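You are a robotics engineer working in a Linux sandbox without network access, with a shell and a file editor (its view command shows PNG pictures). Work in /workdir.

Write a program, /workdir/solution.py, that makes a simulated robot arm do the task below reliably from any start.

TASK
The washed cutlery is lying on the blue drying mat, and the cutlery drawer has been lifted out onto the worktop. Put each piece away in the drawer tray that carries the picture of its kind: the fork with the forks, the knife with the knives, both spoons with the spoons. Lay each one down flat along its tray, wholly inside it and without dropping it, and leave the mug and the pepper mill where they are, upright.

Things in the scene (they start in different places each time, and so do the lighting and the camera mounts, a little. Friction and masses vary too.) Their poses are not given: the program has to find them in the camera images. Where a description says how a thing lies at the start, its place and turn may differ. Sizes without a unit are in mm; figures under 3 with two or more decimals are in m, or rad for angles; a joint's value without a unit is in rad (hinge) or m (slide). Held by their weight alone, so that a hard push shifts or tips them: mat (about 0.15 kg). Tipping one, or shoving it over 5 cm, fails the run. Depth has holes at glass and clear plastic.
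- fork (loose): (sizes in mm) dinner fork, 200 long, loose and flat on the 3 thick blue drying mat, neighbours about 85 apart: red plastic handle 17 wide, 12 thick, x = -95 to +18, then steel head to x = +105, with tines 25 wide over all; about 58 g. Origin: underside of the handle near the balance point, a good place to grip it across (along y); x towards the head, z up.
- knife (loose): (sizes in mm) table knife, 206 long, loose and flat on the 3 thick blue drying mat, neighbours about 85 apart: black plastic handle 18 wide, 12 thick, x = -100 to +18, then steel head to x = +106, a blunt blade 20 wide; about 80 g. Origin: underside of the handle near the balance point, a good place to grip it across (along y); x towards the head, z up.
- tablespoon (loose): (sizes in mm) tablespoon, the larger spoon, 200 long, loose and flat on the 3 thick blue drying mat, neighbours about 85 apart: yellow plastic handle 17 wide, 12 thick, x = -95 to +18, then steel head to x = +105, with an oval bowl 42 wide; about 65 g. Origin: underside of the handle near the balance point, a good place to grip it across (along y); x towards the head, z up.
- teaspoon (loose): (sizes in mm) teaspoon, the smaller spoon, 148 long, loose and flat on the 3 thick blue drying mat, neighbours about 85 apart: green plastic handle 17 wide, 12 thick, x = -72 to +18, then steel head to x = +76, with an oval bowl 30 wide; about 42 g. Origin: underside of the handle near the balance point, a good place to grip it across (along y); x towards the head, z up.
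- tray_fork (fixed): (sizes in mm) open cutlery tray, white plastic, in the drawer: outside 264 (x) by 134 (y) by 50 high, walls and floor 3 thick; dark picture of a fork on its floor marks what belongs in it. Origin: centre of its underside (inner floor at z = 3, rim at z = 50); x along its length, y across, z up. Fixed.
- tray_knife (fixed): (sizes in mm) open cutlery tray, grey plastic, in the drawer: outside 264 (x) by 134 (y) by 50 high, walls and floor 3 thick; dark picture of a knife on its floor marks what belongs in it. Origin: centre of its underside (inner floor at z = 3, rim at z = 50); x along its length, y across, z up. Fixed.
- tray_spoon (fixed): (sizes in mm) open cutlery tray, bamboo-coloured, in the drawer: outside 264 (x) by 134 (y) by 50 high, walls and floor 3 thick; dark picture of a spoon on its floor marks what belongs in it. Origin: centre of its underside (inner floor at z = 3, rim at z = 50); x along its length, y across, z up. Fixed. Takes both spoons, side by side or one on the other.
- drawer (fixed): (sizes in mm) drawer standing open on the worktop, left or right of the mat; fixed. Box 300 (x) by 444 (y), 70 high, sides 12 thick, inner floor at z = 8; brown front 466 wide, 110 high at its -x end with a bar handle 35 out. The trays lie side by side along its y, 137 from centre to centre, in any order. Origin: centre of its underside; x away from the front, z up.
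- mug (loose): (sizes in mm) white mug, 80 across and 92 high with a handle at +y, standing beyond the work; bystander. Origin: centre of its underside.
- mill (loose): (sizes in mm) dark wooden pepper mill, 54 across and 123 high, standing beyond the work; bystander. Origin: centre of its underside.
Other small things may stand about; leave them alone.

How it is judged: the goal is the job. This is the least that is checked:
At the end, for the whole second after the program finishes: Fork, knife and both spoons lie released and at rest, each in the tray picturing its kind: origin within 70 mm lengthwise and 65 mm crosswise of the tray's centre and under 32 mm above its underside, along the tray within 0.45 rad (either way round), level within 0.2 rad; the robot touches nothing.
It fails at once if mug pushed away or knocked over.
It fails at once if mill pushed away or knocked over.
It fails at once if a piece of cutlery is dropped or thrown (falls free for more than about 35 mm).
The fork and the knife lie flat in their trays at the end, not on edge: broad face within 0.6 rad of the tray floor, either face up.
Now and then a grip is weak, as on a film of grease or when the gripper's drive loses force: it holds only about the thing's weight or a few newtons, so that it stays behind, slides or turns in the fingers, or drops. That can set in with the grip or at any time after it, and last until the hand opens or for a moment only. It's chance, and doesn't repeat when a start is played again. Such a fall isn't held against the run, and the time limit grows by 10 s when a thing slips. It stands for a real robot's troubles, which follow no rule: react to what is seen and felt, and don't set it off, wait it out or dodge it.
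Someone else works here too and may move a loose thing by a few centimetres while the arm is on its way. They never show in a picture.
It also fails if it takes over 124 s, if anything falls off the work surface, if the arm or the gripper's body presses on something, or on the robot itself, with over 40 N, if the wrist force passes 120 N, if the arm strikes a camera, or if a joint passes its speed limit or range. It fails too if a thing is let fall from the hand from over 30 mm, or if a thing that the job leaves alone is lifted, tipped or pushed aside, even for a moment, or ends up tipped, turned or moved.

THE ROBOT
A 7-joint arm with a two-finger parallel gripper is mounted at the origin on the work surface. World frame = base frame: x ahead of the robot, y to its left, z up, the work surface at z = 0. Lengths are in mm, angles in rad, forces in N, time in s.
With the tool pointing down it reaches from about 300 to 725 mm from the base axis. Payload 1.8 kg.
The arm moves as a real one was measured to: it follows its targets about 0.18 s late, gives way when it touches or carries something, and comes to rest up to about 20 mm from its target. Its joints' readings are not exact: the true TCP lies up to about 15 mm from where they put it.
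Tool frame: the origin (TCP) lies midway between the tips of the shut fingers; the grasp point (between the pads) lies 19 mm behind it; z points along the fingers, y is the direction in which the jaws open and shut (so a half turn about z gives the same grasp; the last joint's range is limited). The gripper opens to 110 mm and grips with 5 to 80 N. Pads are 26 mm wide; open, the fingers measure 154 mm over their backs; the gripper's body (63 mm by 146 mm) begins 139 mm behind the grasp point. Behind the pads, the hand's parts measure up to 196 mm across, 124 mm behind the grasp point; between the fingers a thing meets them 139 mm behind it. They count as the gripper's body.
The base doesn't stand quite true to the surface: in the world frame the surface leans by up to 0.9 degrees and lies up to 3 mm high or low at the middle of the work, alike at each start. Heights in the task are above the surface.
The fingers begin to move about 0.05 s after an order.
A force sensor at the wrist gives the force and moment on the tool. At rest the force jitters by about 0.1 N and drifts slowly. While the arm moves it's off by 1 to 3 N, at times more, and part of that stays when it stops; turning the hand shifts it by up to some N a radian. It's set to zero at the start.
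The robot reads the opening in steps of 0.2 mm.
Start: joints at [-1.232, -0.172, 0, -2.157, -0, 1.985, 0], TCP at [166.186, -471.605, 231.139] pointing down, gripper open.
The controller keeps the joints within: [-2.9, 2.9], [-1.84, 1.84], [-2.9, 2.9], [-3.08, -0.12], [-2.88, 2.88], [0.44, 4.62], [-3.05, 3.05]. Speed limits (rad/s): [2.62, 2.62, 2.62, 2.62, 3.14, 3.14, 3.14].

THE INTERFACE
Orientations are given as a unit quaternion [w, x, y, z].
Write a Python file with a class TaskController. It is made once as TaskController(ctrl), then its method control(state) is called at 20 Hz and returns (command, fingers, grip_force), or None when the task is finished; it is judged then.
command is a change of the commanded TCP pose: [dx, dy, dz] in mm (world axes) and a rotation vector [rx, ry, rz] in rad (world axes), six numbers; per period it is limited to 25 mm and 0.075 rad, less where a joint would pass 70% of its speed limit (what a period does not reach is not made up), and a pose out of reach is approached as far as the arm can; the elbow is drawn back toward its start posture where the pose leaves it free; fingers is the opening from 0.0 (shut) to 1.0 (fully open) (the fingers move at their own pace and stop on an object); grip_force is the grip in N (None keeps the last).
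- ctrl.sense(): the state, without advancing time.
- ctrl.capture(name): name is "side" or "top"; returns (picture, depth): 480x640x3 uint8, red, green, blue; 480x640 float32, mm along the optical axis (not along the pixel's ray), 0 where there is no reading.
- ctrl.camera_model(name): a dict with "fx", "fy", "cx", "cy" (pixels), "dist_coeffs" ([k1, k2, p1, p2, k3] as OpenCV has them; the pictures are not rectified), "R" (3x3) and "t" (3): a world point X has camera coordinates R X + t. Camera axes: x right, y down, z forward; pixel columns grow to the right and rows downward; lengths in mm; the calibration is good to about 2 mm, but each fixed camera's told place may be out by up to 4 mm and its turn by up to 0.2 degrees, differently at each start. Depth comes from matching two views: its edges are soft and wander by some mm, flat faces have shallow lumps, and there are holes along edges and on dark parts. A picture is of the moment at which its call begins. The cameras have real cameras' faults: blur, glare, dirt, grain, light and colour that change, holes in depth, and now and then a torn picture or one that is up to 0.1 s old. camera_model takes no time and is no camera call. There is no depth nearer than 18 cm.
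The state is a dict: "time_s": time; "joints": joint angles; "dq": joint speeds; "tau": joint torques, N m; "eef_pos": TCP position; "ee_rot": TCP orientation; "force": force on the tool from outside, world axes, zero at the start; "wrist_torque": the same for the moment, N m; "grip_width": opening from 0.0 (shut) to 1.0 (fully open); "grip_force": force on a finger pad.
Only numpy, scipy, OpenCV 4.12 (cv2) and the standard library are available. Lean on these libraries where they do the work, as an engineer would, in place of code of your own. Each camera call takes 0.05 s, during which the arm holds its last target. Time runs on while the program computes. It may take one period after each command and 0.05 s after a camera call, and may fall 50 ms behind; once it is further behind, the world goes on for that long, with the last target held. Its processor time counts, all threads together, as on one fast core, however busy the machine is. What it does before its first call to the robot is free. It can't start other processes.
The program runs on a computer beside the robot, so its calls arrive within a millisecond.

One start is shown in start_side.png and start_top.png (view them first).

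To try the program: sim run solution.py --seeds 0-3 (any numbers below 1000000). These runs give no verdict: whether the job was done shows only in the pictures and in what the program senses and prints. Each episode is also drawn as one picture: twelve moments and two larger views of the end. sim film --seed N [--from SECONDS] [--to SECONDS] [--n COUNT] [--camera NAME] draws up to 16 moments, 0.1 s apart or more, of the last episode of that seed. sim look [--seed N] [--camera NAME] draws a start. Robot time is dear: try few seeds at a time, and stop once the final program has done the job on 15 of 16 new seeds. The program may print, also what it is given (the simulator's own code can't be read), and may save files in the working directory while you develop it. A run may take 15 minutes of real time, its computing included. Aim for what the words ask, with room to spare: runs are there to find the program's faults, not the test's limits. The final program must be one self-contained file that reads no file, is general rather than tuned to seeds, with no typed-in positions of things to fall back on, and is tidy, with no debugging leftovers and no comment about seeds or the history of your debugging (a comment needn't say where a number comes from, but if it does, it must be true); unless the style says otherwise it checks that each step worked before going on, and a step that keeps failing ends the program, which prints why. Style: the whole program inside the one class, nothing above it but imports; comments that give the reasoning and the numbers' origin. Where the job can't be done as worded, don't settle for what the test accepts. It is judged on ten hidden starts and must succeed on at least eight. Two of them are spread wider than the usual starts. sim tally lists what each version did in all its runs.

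View /workdir/start_side.png

View /workdir/start_top.png

```bash
cd /workdir; ls -la; sim --help; nproc; python3 -c "import cv2,scipy,numpy;print(cv2.__version__,scipy.__version__,numpy.__version__)"
```

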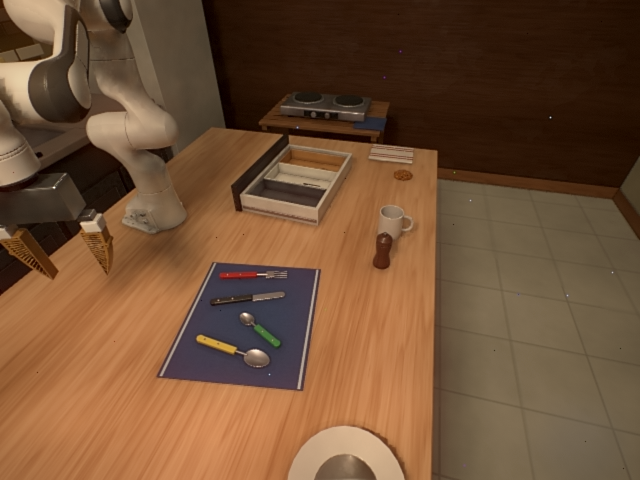

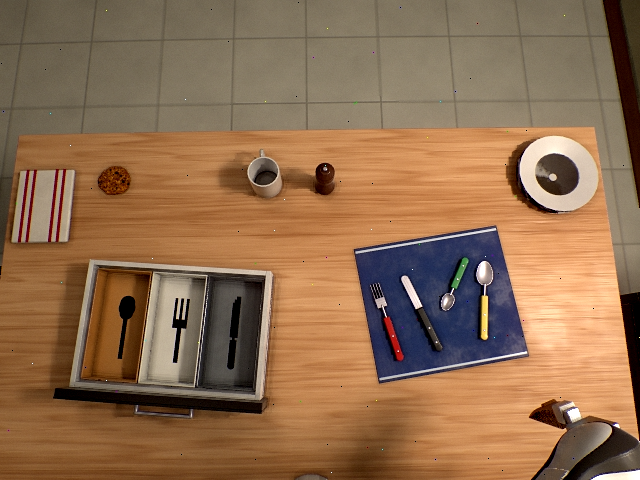

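```text
total 784
drwxr-xr-x  3 agent agent   4096 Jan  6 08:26 .
drwxr-xr-x 23 root  root    4096 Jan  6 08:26 ..
drwxr-xr-x  2 agent agent   4096 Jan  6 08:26 pics
-rw-r--r--  1 agent agent 339926 Jan  1  1970 start_side.png
-rw-r--r--  1 agent agent 450553 Jan  1  1970 start_top.png
usage: sim [-h] {run,look,film,tally} ...

positional arguments:
  {run,look,film,tally}

options:
  -h, --help            show this help message and exit
4
4.12.0 1.16.1 2.3.5
```

```bash
cd /workdir; sim run --help; sim look --help; sim film --help; sim tally; for s in 1 2 3 4 5 6; do sim look --seed $s --camera top; done; ls pics
```

```text
usage: sim run [-h] [--seeds SEEDS] [--film] program

positional arguments:
  program

options:
  -h, --help     show this help message and exit
  --seeds SEEDS
  --film
usage: sim look [-h] [--seed SEED] [--camera CAMERA]

options:
  -h, --help       show this help message and exit
  --seed SEED
  --camera CAMERA
usage: sim film [-h] [--seed SEED] [--from START] [--to STOP] [--n N]
                [--camera CAMERA]

options:
  -h, --help       show this help message and exit
  --seed SEED
  --from START
  --to STOP
  --n N
  --camera CAMERA
no runs yet
picture: /workdir/pics/look_1.png
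picture: /workdir/pics/look_2.png
picture: /workdir/pics/look_3.png
picture: /workdir/pics/look_4.png
picture: /workdir/pics/look_5.png
picture: /workdir/pics/look_6.png
look_1.png
look_2.png
look_3.png
look_4.png
look_5.png
look_6.png
```

```bash
cd /workdir; python3 -c "
import cv2,numpy as np
im=[cv2.imread(f'pics/look_{s}.png') for s in range(1,7)]
print(im[0].shape)
cv2.imwrite('m.png',np.vstack([np.hstack(im[i:i+2]) for i in (0,2,4)]))"
```

View /workdir/m.png

```text
(480, 640, 3)
```

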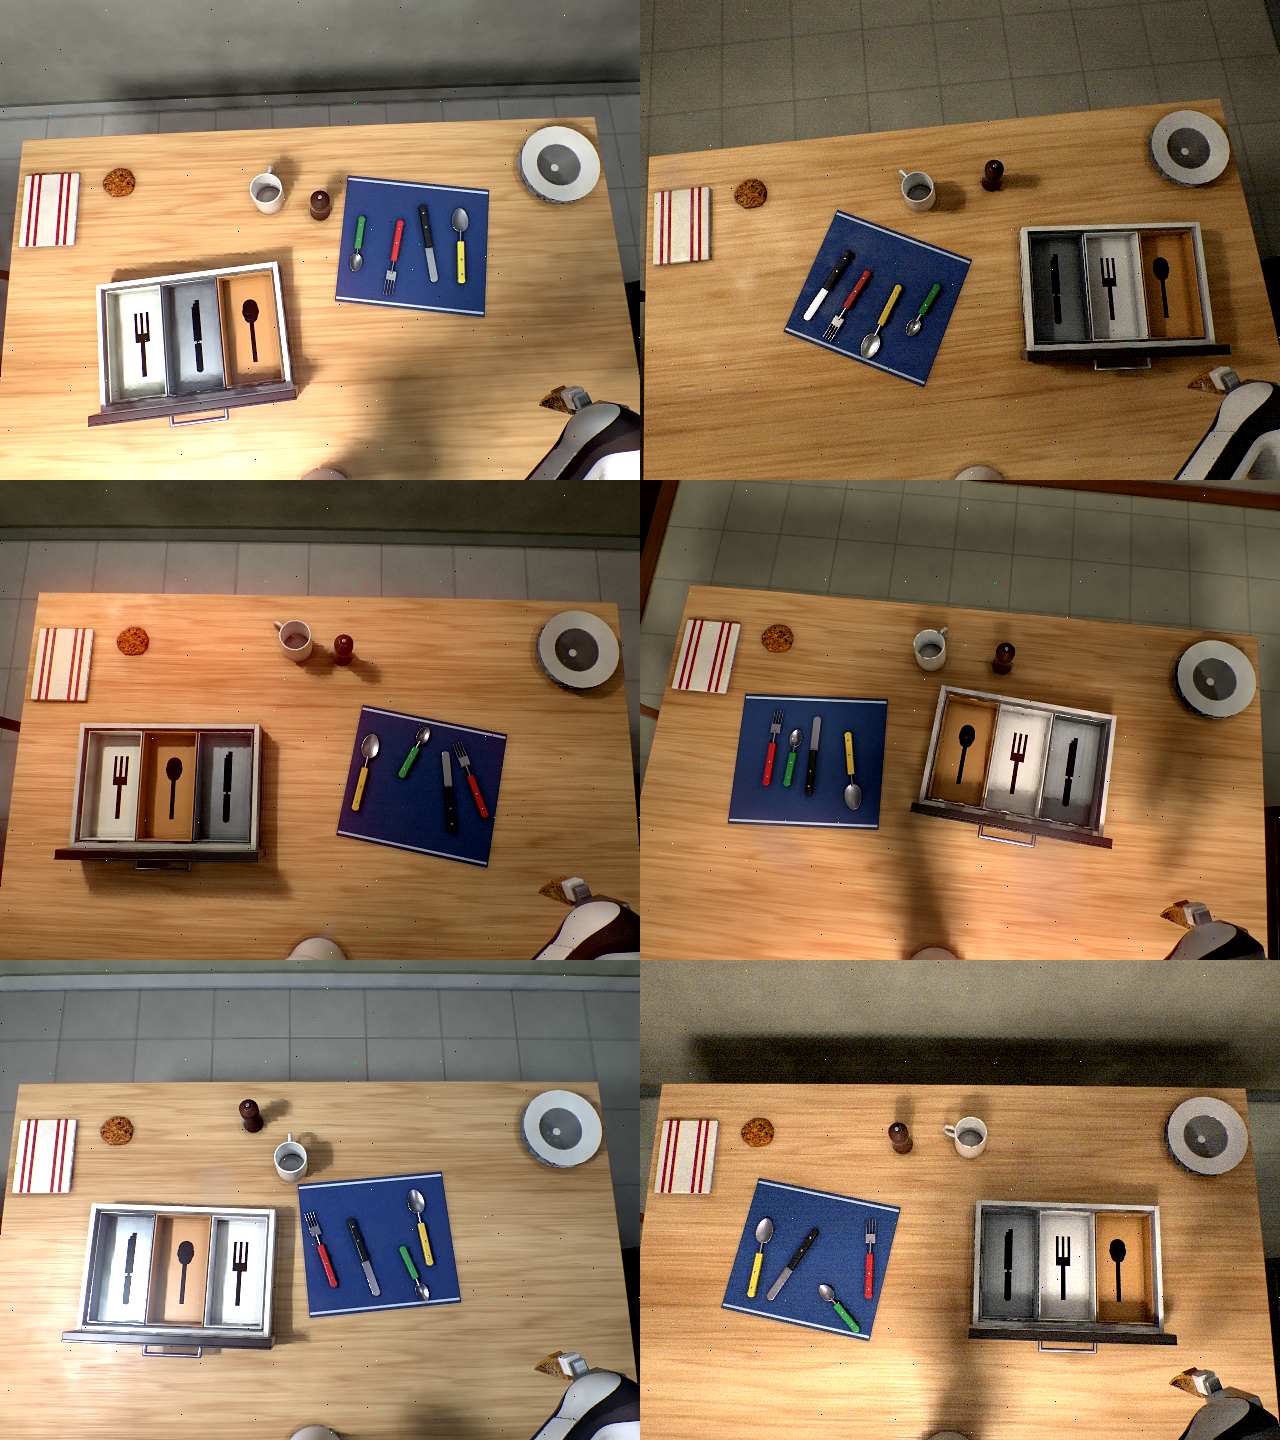

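```bash
cd /workdir; mkdir -p data; cat > grab.py <<'E'
import numpy as np, pickle, os, time
class TaskController:
    def __init__(s,c): s.c=c
    def control(s,st):
        d={'st':st}
        for n in ('top','side'):
            d[n]=[s.c.capture(n) for _ in range(3)]
            d[n+'_m']=s.c.camera_model(n)
        k=len([f for f in os.listdir('/workdir/data') if f.startswith('g')])
        pickle.dump(d,open('/workdir/data/g%d_%d.pkl'%(k,int(d['top'][0][0].sum())),'wb'))
        print(st, d['top_m'], d['side_m'])
        return None
E
sim run grab.py --seeds 0-1; ls data
```

```text
seed 0: ran (1.6 s)
  peaks (forces smoothed over 0.04 s; joint_speed as a share of its limit): {'wrist_N': 0.06, 'joint_speed': 0.0}
  printed:
    {'time_s': 0.0, 'joints': array([-1.23200794e+00, -1.72918029e-01,  1.51967750e-05, -2.16016904e+00,
            9.48341931e-08,  1.98522688e+00,  1.50056694e-05]), 'dq': array([-7.27258814e-04, -6.51153196e-04, -5.97688496e-04,  5.25429906e-05,
            6.74461277e-04,  8.98891695e-04,  8.86681939e-06]), 'tau': array([-3.04849563e-01, -2.71130284e+01, -5.04164671e-01,  2.54549535e+01,
            7.44770709e-01,  2.72136374e+00,  1.99590059e-02]), 'eef_pos': array([ 165.76245761, -470.39419356,  230.11747678]), 'ee_rot': array([-5.83705455e-04,  8.16193347e-01, -5.77777981e-01, -8.26780714e-04]), 'force': array([0., 0., 0.]), 'wrist_torque': array([-0.00312758, -0.00202303, -0.00470438]), 'grip_force': 0.0, 'grip_width': 1.0} {'fx': 463.1133333333333, 'fy': 462.9133333333333, 'cx': 319.70666666666665, 'cy': 245.05999999999997, 'dist_coeffs': array([-7.390e-03, -5.318e-02, -5.800e-04,  2.000e-05,  3.621e-02]), 'R': array([[-0.005859  , -0.99997928, -0.00266529],
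           [-0.97834219,  0.00628368, -0.20689873],
           [ 0.20691119,  0.00139535, -0.97835873]]), 't': array([ -18.76397498,  597.18039207, 1054.32346848])} {'fx': 351.73333333333335, 'fy': 351.73333333333335, 'cx': 324.14000000000004, 'cy': 235.19333333333336, 'dist_coeffs': array([0., 0., 0., 0., 0.]), 'R': array([[ 0.96430644,  0.26410583,  0.01900529],
           [ 0.18101838, -0.60514815, -0.77526   ],
           [-0.19324967,  0.75102852, -0.63135626]]), 't': array([-578.666345  ,  -91.57543581, 1292.7311288 ])}
seed 1: ran (1.6 s)
  peaks (forces smoothed over 0.04 s; joint_speed as a share of its limit): {'wrist_N': 0.06, 'joint_speed': 0.0}
  printed:
    {'time_s': 0.0, 'joints': array([-1.23199831e+00, -1.72909210e-01,  1.77628456e-06, -2.16017862e+00,
            2.81328674e-06,  1.98525233e+00, -4.01540575e-06]), 'dq': array([-0.00060568, -0.00034239,  0.00098855,  0.0007718 ,  0.00077883,
            0.0002678 ,  0.00024706]), 'tau': array([-3.00767888e-01, -2.70826569e+01, -4.89563964e-01,  2.54911074e+01,
            7.71825292e-01,  2.73302854e+00,  1.94834693e-02]), 'eef_pos': array([ 165.76299889, -470.39809492,  230.11078046]), 'ee_rot': array([-5.83633803e-04,  8.16197490e-01, -5.77772136e-01, -8.22509021e-04]), 'force': array([0., 0., 0.]), 'wrist_torque': array([ 0.00464233, -0.01062143,  0.00314246]), 'grip_force': 0.0, 'grip_width': 1.0} {'fx': 463.1133333333333, 'fy': 462.9133333333333, 'cx': 319.70666666666665, 'cy': 245.05999999999997, 'dist_coeffs': array([-7.390e-03, -5.318e-02, -5.800e-04,  2.000e-05,  3.621e-02]), 'R': array([[-0.04114513, -0.99906982, -0.01290614],
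           [-0.97581702,  0.04295621, -0.21432664],
           [ 0.21468167,  0.00377553, -0.97667678]]), 't': array([  15.3724107 ,  595.25869848, 1074.85443785])} {'fx': 351.73333333333335, 'fy': 351.73333333333335, 'cx': 324.14000000000004, 'cy': 235.19333333333336, 'dist_coeffs': array([0., 0., 0., 0., 0.]), 'R': array([[ 0.97005633,  0.24262521, -0.01112335],
           [ 0.14705988, -0.62318535, -0.7681233 ],
           [-0.19329799,  0.74348707, -0.64020533]]), 't': array([-582.13829594,  -64.68422447, 1291.10918499])}
2 run
g0_128749396.pkl
g1_99268842.pkl
```

```bash
cd /workdir; cat > viz.py <<'E'
import numpy as np,cv2,pickle,glob
def cloud(dep,m):
    K=np.array([[m['fx'],0,m['cx']],[0,m['fy'],m['cy']],[0,0,1]])
    u,v=np.meshgrid(np.arange(640),np.arange(480))
    p=cv2.undistortPoints(np.stack([u,v],-1).reshape(-1,1,2).astype(np.float32),K,np.array(m['dist_coeffs'])).reshape(480,640,2)
    X=np.dstack([p*dep[...,None],dep])
    return (X-m['t'])@m['R']
if __name__=='__main__':
  rows=[]
  for f in sorted(glob.glob('data/g*'))[:2]:
    d=pickle.load(open(f,'rb'));r=[]
    for n in('top','side'):
        m=d[n+'_m'];print(n,-m['R'].T@m['t'])
        dep=d[n][0][1];P=cloud(dep,m)
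        z=cv2.applyColorMap(np.clip((P[...,2]+20)*2,0,255).astype(np.uint8),cv2.COLORMAP_TURBO);z[dep==0]=0
        r.append(z)
        ok=(dep>0)&(d[n][1][1]>0);print(np.median(np.abs(dep-d[n][1][1])[ok]))
    rows.append(np.hstack(r))
  cv2.imwrite('m.png',np.vstack(rows))
E
python3 viz.py
```

View /workdir/m.png

```text
top [ 350.74451873  -14.27008884 1177.56356042]
3.6398926
side [ 823.78819707 -858.99182661  770.41418746]
2.4846191
top [ 365.98550654  -23.98722978 1155.01242653]
3.5682373
side [ 824.40838779 -873.46549065  756.1768427 ]
2.8414917
```

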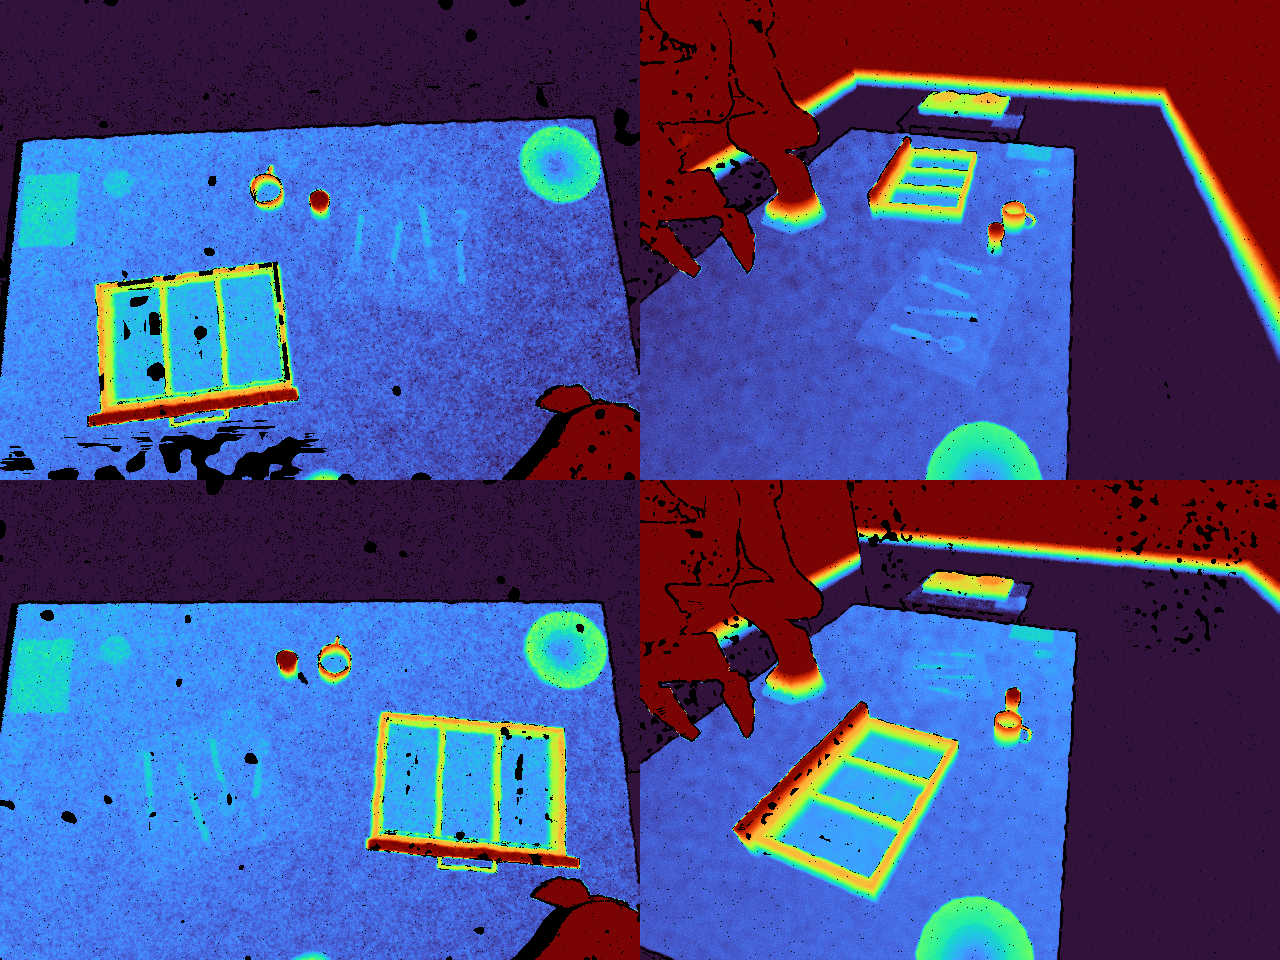

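```bash
cd /workdir; cat > exp1.py <<'E'
import numpy as np, pickle, os
from scipy.spatial.transform import Rotation as Ro
class TaskController:
    def __init__(s,c):
        s.c=c; s.g=s.run(); s.log=[]; s.shots=[]; s.f=1.0
    def control(s,st):
        s.st=st
        r=next(s.g,None)
        if r is None:
            pickle.dump((s.log,s.shots,s.c.camera_model('top'),s.c.camera_model('side')),open('/workdir/data/e1.pkl','wb')); return None
        s.log.append((st,s.p.copy(),s.R.as_quat()))
        return r,s.f,20
    def go(s,p,yaw,v=300,wait=20):
        R=Ro.from_euler('z',yaw)*Ro.from_euler('x',np.pi)
        d=np.array(p)-s.p; w=(R*s.R.inv()).as_rotvec()
        n=int(max(np.linalg.norm(d)/v*1.57,np.linalg.norm(w)/0.8,0.3)*20)
        a=np.diff(0.5-0.5*np.cos(np.linspace(0,np.pi,n+1)))
        for k in a:
            s.p=s.p+d*k; s.R=Ro.from_rotvec(w*k)*s.R
            yield np.r_[d*k,w*k]
        for _ in range(wait): yield np.zeros(6)
    def shot(s):
        s.shots.append((s.st,s.c.capture('top'),s.c.capture('side')))
        R=Ro.from_quat(s.st['ee_rot'],scalar_first=True)
        print(round(s.st['time_s'],1),s.p.round(1),(s.st['eef_pos']-s.p).round(1),(R*s.R.inv()).as_rotvec().round(3),s.st['force'].round(1),s.st['grip_width'])
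    def run(s):
        s.p=s.st['eef_pos'].copy(); s.R=Ro.from_quat(s.st['ee_rot'],scalar_first=True)
        s.shot()
        s.f=0.45
        for p,y in [((450,-300,150),0),((450,-300,50),0),((450,-100,50),0),((600,-250,60),0.3),((500,0,160),0),((500,300,160),0),((400,300,160),0)]:
            yield from s.go(p,y); s.shot()
        s.f=0
        yield from s.go((450,-100,160),0)
        yield from s.go((450,-100,30),0); s.shot()
        for i in range(120):
            if s.st['force'][2]>12: break
            s.p=s.p+[0,0,-.75]
            yield np.array([0,0,-.75,0,0,0])
        for i in range(10): yield np.zeros(6)
        s.shot()
        yield from s.go((450,-100,60),0)
E
sim run exp1.py --seeds 1
```

```text
seed 1: ran (27.14 s, 0.09 s of it while the program computed)
  peaks (forces smoothed over 0.04 s; joint_speed as a share of its limit): {'wrist_N': 14.66, 'joint_speed': 0.38}
  printed:
    0.0 [ 165.8 -470.4  230.1] [0. 0. 0.] [0. 0. 0.] [0. 0. 0.] 1.0
    2.9 [ 450. -300.  150.] [-5.3  6.6 -2.3] [ 0.01   0.    -0.022] [0.3 0.6 0.1] 0.4502262443438914
    4.5 [ 450. -300.   50.] [-1.2  3.4 -6.4] [ 0.014  0.003 -0.01 ] [-0.   0.5 -0.1] 0.4502262443438914
    6.5 [ 450. -100.   50.] [-0.2 -3.1 -3.9] [-0.     0.016  0.019] [0.2 0.6 0. ] 0.4502262443438914
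    8.8 [ 600. -250.   60.] [-0.6  3.6 -3.9] [ 0.006 -0.015 -0.021] [0.1 0.6 0.2] 0.4502262443438914
    11.3 [500.   0. 160.] [ 6.2 -4.2 -4. ] [-0.008 -0.005  0.023] [ 0.4  0.5 -0.1] 0.4502262443438914
    14.0 [500. 300. 160.] [-2.1 -0.8 -4.3] [ 0.013 -0.009  0.012] [0.3 0.6 0.1] 0.4502262443438914
    15.6 [400. 300. 160.] [ 1.7 -4.1 -1.6] [-0.015  0.005  0.018] [ 0.2  0.3 -0.1] 0.4502262443438914
    20.4 [ 450. -100.   30.] [-5.2 -1.8 -6.5] [-0.012  0.015 -0.011] [ 0.3  0.6 -0.2] 0.004524886877828055
    24.2 [ 450. -100.  -18.] [-2.2 -2.1 17.4] [-0.01   0.007 -0.011] [-4.   1.3 14.2] 0.004524886877828055
seed 1 drawn, picture: /workdir/pics/film_3_1.png
1 run
```

```bash
cd /workdir; cat > v1.py <<'E'
import pickle,cv2,numpy as np
from viz import cloud
log,shots,mt,ms=pickle.load(open('data/e1.pkl','rb'))
def proj(P,m):
    K=np.array([[m['fx'],0,m['cx']],[0,m['fy'],m['cy']],[0,0,1]])
    return cv2.projectPoints(np.array(P,float).reshape(-1,3),cv2.Rodrigues(m['R'])[0],m['t'],K,np.array(m['dist_coeffs']))[0].reshape(-1,2)
for nm,i,m in(('t',1,mt),('s',2,ms)):
    T=[]
    for s in shots[1:]:
        u=proj(s[0]['eef_pos'],m)[0]; c=proj(s[0]['eef_pos']+[0,0,60],m)[0]
        im=cv2.getRectSubPix(s[i][0][...,::-1].copy(),(160,160),tuple(np.round(c)+.5))
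        im=cv2.resize(im,None,fx=3,fy=3,interpolation=cv2.INTER_CUBIC)
        q=(u-np.round(c)+79)*3+1
        cv2.drawMarker(im,tuple(int(x) for x in q),(0,255,0),0,8)
        T.append(im)
    cv2.imwrite(nm+'.png',np.vstack([np.hstack(T[k:k+3]) for k in (0,3,6)]))
for st,p,q in log[-110:-20:3]: print(round(st['time_s'],2),p.round(1),st['eef_pos'].round(1),st['force'].round(1))
for st,p,q in log[:100:3]: print(round(st['time_s'],2),p.round(1),st['eef_pos'].round(1),st['force'].round(1),round(st['grip_width'],3))
E
python3 v1.py
```

View /workdir/t.png

View /workdir/s.png

```text
20.05 [ 450. -100.   30.] [ 444.8 -102.    23.4] [0.  0.5 0.1]
20.2 [ 450. -100.   30.] [ 444.8 -102.    23.5] [0.1 0.6 0.3]
20.35 [ 450. -100.   30.] [ 444.8 -101.9   23.5] [ 0.3  0.4 -0. ]
20.6 [ 450.  -100.    28.5] [ 444.8 -101.8   23.4] [ 0.   0.6 -0. ]
20.75 [ 450.  -100.    26.3] [ 444.8 -101.7   23.4] [ 0.2  0.3 -0.1]
20.9 [ 450. -100.   24.] [ 445.  -101.7   23.5] [ 0.1  0.  -0.1]
21.05 [ 450.  -100.    21.8] [ 445.6 -101.8   23.6] [0.2 0.4 0.1]
21.2 [ 450.  -100.    19.5] [ 446.1 -101.9   23.7] [ 0.2  0.6 -0.1]
21.35 [ 450.  -100.    17.3] [ 446.7 -101.9   23.2] [0.  0.6 0.2]
21.5 [ 450. -100.   15.] [ 447.  -101.9   21.3] [-0.1  0.5  0.2]
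21.65 [ 450.  -100.    12.8] [ 447.1 -102.    18.8] [0.3 0.7 0.2]
21.8 [ 450.  -100.    10.5] [ 447.2 -102.    16.3] [0.3 0.7 0.5]
21.95 [ 450.  -100.     8.3] [ 447.3 -102.    14. ] [0.3 0.5 0. ]
22.1 [ 450. -100.    6.] [ 447.5 -102.1   11.8] [0.4 0.7 0.3]
22.25 [ 450.  -100.     3.8] [ 447.6 -102.1    9.6] [0.6 0.5 0.2]
22.4 [ 450.  -100.     1.5] [ 447.6 -102.1    7.3] [0.1 0.7 0.2]
22.55 [ 450.  -100.    -0.7] [ 447.6 -102.1    5.1] [0.2 0.5 0.1]
22.7 [ 450. -100.   -3.] [ 447.6 -102.1    2.8] [0.1 0.1 0.3]
22.85 [ 450.  -100.    -5.2] [ 447.6 -102.1    0.6] [0.4 0.5 0.3]
23.0 [ 450.  -100.    -7.5] [ 447.7 -102.1   -0. ] [-1.4  0.8  5.4]
23.15 [ 450.  -100.    -9.7] [ 447.7 -102.1   -0. ] [-1.6  0.8  5.5]
23.3 [ 450. -100.  -12.] [ 4.478e+02 -1.021e+02 -1.000e-01] [-1.9  1.1  7.1]
23.45 [ 450.  -100.   -14.2] [ 4.478e+02 -1.021e+02 -3.000e-01] [-2.5  1.2  9. ]
23.6 [ 450.  -100.   -16.5] [ 4.478e+02 -1.021e+02 -4.000e-01] [-3.   1.1 10.9]
23.75 [ 450. -100.  -18.] [ 447.8 -102.1   -0.5] [-3.6  1.3 12.7]
23.9 [ 450. -100.  -18.] [ 447.8 -102.1   -0.6] [-4.   1.2 14.1]
24.05 [ 450. -100.  -18.] [ 447.8 -102.1   -0.6] [-4.1  1.2 14. ]
24.2 [ 450. -100.  -18.] [ 447.8 -102.1   -0.6] [-4.   1.3 14.2]
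24.45 [ 450.  -100.     6.1] [ 447.8 -102.1   -0.6] [-4.1  1.3 14.3]
24.6 [ 450.  -100.    48.6] [ 448.4 -102.2    0.6] [-0.5  0.5 -0.1]
0.0 [ 166.3 -470.1  229.9] [ 165.8 -470.4  230.1] [0. 0. 0.] 1.0
0.25 [ 174.8 -465.   227.6] [ 165.8 -470.4  230.1] [-0.   0.  -0.2] 0.765
0.4 [ 192.9 -454.1  222.5] [ 167.8 -468.9  229.3] [-0.7 -0.5  0.7] 0.468
0.55 [ 219.3 -438.3  215. ] [ 179.  -461.6  225.7] [-0.6  0.8  1. ] 0.45
0.7 [ 252.  -418.7  205.8] [ 201.6 -449.5  218.9] [-0.2 -0.4 -0.9] 0.45
0.85 [ 288.8 -396.6  195.4] [ 232.1 -432.2  210.2] [-0.9 -0.8 -0.5] 0.45
1.0 [ 327.  -373.8  184.7] [ 267.3 -409.8  201.4] [ 0.1 -0.5  1.2] 0.45
1.15 [ 363.7 -351.7  174.3] [ 304.3 -385.4  192.6] [-1.2 -0.4 -1.4] 0.45
1.3 [ 396.5 -332.1  165.1] [ 340.8 -361.5  182.4] [0.  0.3 1.9] 0.45
1.45 [ 422.9 -316.3  157.6] [ 373.5 -337.7  169.7] [ 2.   1.7 -0.8] 0.45
1.6 [ 440.9 -305.4  152.6] [ 401.6 -317.2  159.4] [-0.2  2.5 -1.5] 0.45
1.75 [ 449.4 -300.3  150.2] [ 424.4 -302.4  152.9] [ 0.4  1.3 -0.6] 0.45
1.9 [ 450. -300.  150.] [ 438.8 -294.1  148.8] [1.2 1.2 0.5] 0.45
2.05 [ 450. -300.  150.] [ 444.2 -291.7  147.1] [0.5 0.9 0.1] 0.45
2.2 [ 450. -300.  150.] [ 444.8 -292.6  147.3] [ 0.4  0.5 -0.3] 0.45
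2.35 [ 450. -300.  150.] [ 444.6 -293.6  147.7] [0.2 0.5 0. ] 0.45
2.5 [ 450. -300.  150.] [ 444.5 -293.7  147.7] [0.2 0.6 0. ] 0.45
2.65 [ 450. -300.  150.] [ 444.7 -293.5  147.7] [0.1 0.7 0.1] 0.45
2.8 [ 450. -300.  150.] [ 444.7 -293.4  147.7] [ 0.1  0.6 -0. ] 0.45
3.05 [ 450.  -300.   129.4] [ 444.6 -293.5  147.7] [0.1 0.6 0. ] 0.45
3.2 [ 450.  -300.    84.5] [ 446.2 -294.3  144.4] [0.7 0.7 1.3] 0.45
3.35 [ 450.  -300.    52.4] [ 450.5 -297.2  119.6] [-0.7 -0.6  1.5] 0.45
3.5 [ 450. -300.   50.] [ 450.  -297.2   74.8] [-0.6  0.5 -1.5] 0.45
3.65 [ 450. -300.   50.] [ 447.6 -295.    43.9] [ 0.3  0.5 -3.2] 0.45
3.8 [ 450. -300.   50.] [ 447.3 -294.7   39.5] [ 0.6  0.4 -0.2] 0.45
3.95 [ 450. -300.   50.] [ 448.6 -295.5   42.2] [-0.1  0.3 -0.4] 0.45
4.1 [ 450. -300.   50.] [ 449.2 -296.    43.7] [ 0.   0.6 -0.1] 0.45
4.25 [ 450. -300.   50.] [ 449.  -296.3   43.7] [ 0.2  0.4 -0.2] 0.45
4.4 [ 450. -300.   50.] [ 448.8 -296.5   43.7] [0.1 0.5 0.1] 0.45
4.65 [ 450.  -289.1   50. ] [ 448.7 -296.7   43.6] [0.1 0.3 0.1] 0.45
4.8 [ 450.  -258.8   50. ] [ 449.9 -294.8   43.6] [ 0.  -0.4  0.4] 0.45
4.95 [ 450.  -215.6   50. ] [ 452.3 -280.7   43.1] [-0.5 -1.9 -0.1] 0.45
5.1 [ 450.  -169.1   50. ] [ 455.2 -246.2   42.3] [ 0.2 -0.2 -0.4] 0.45
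5.25 [ 450.  -129.3   50. ] [ 457.7 -197.3   42.6] [ 0.4  1.3 -1.9] 0.45
```

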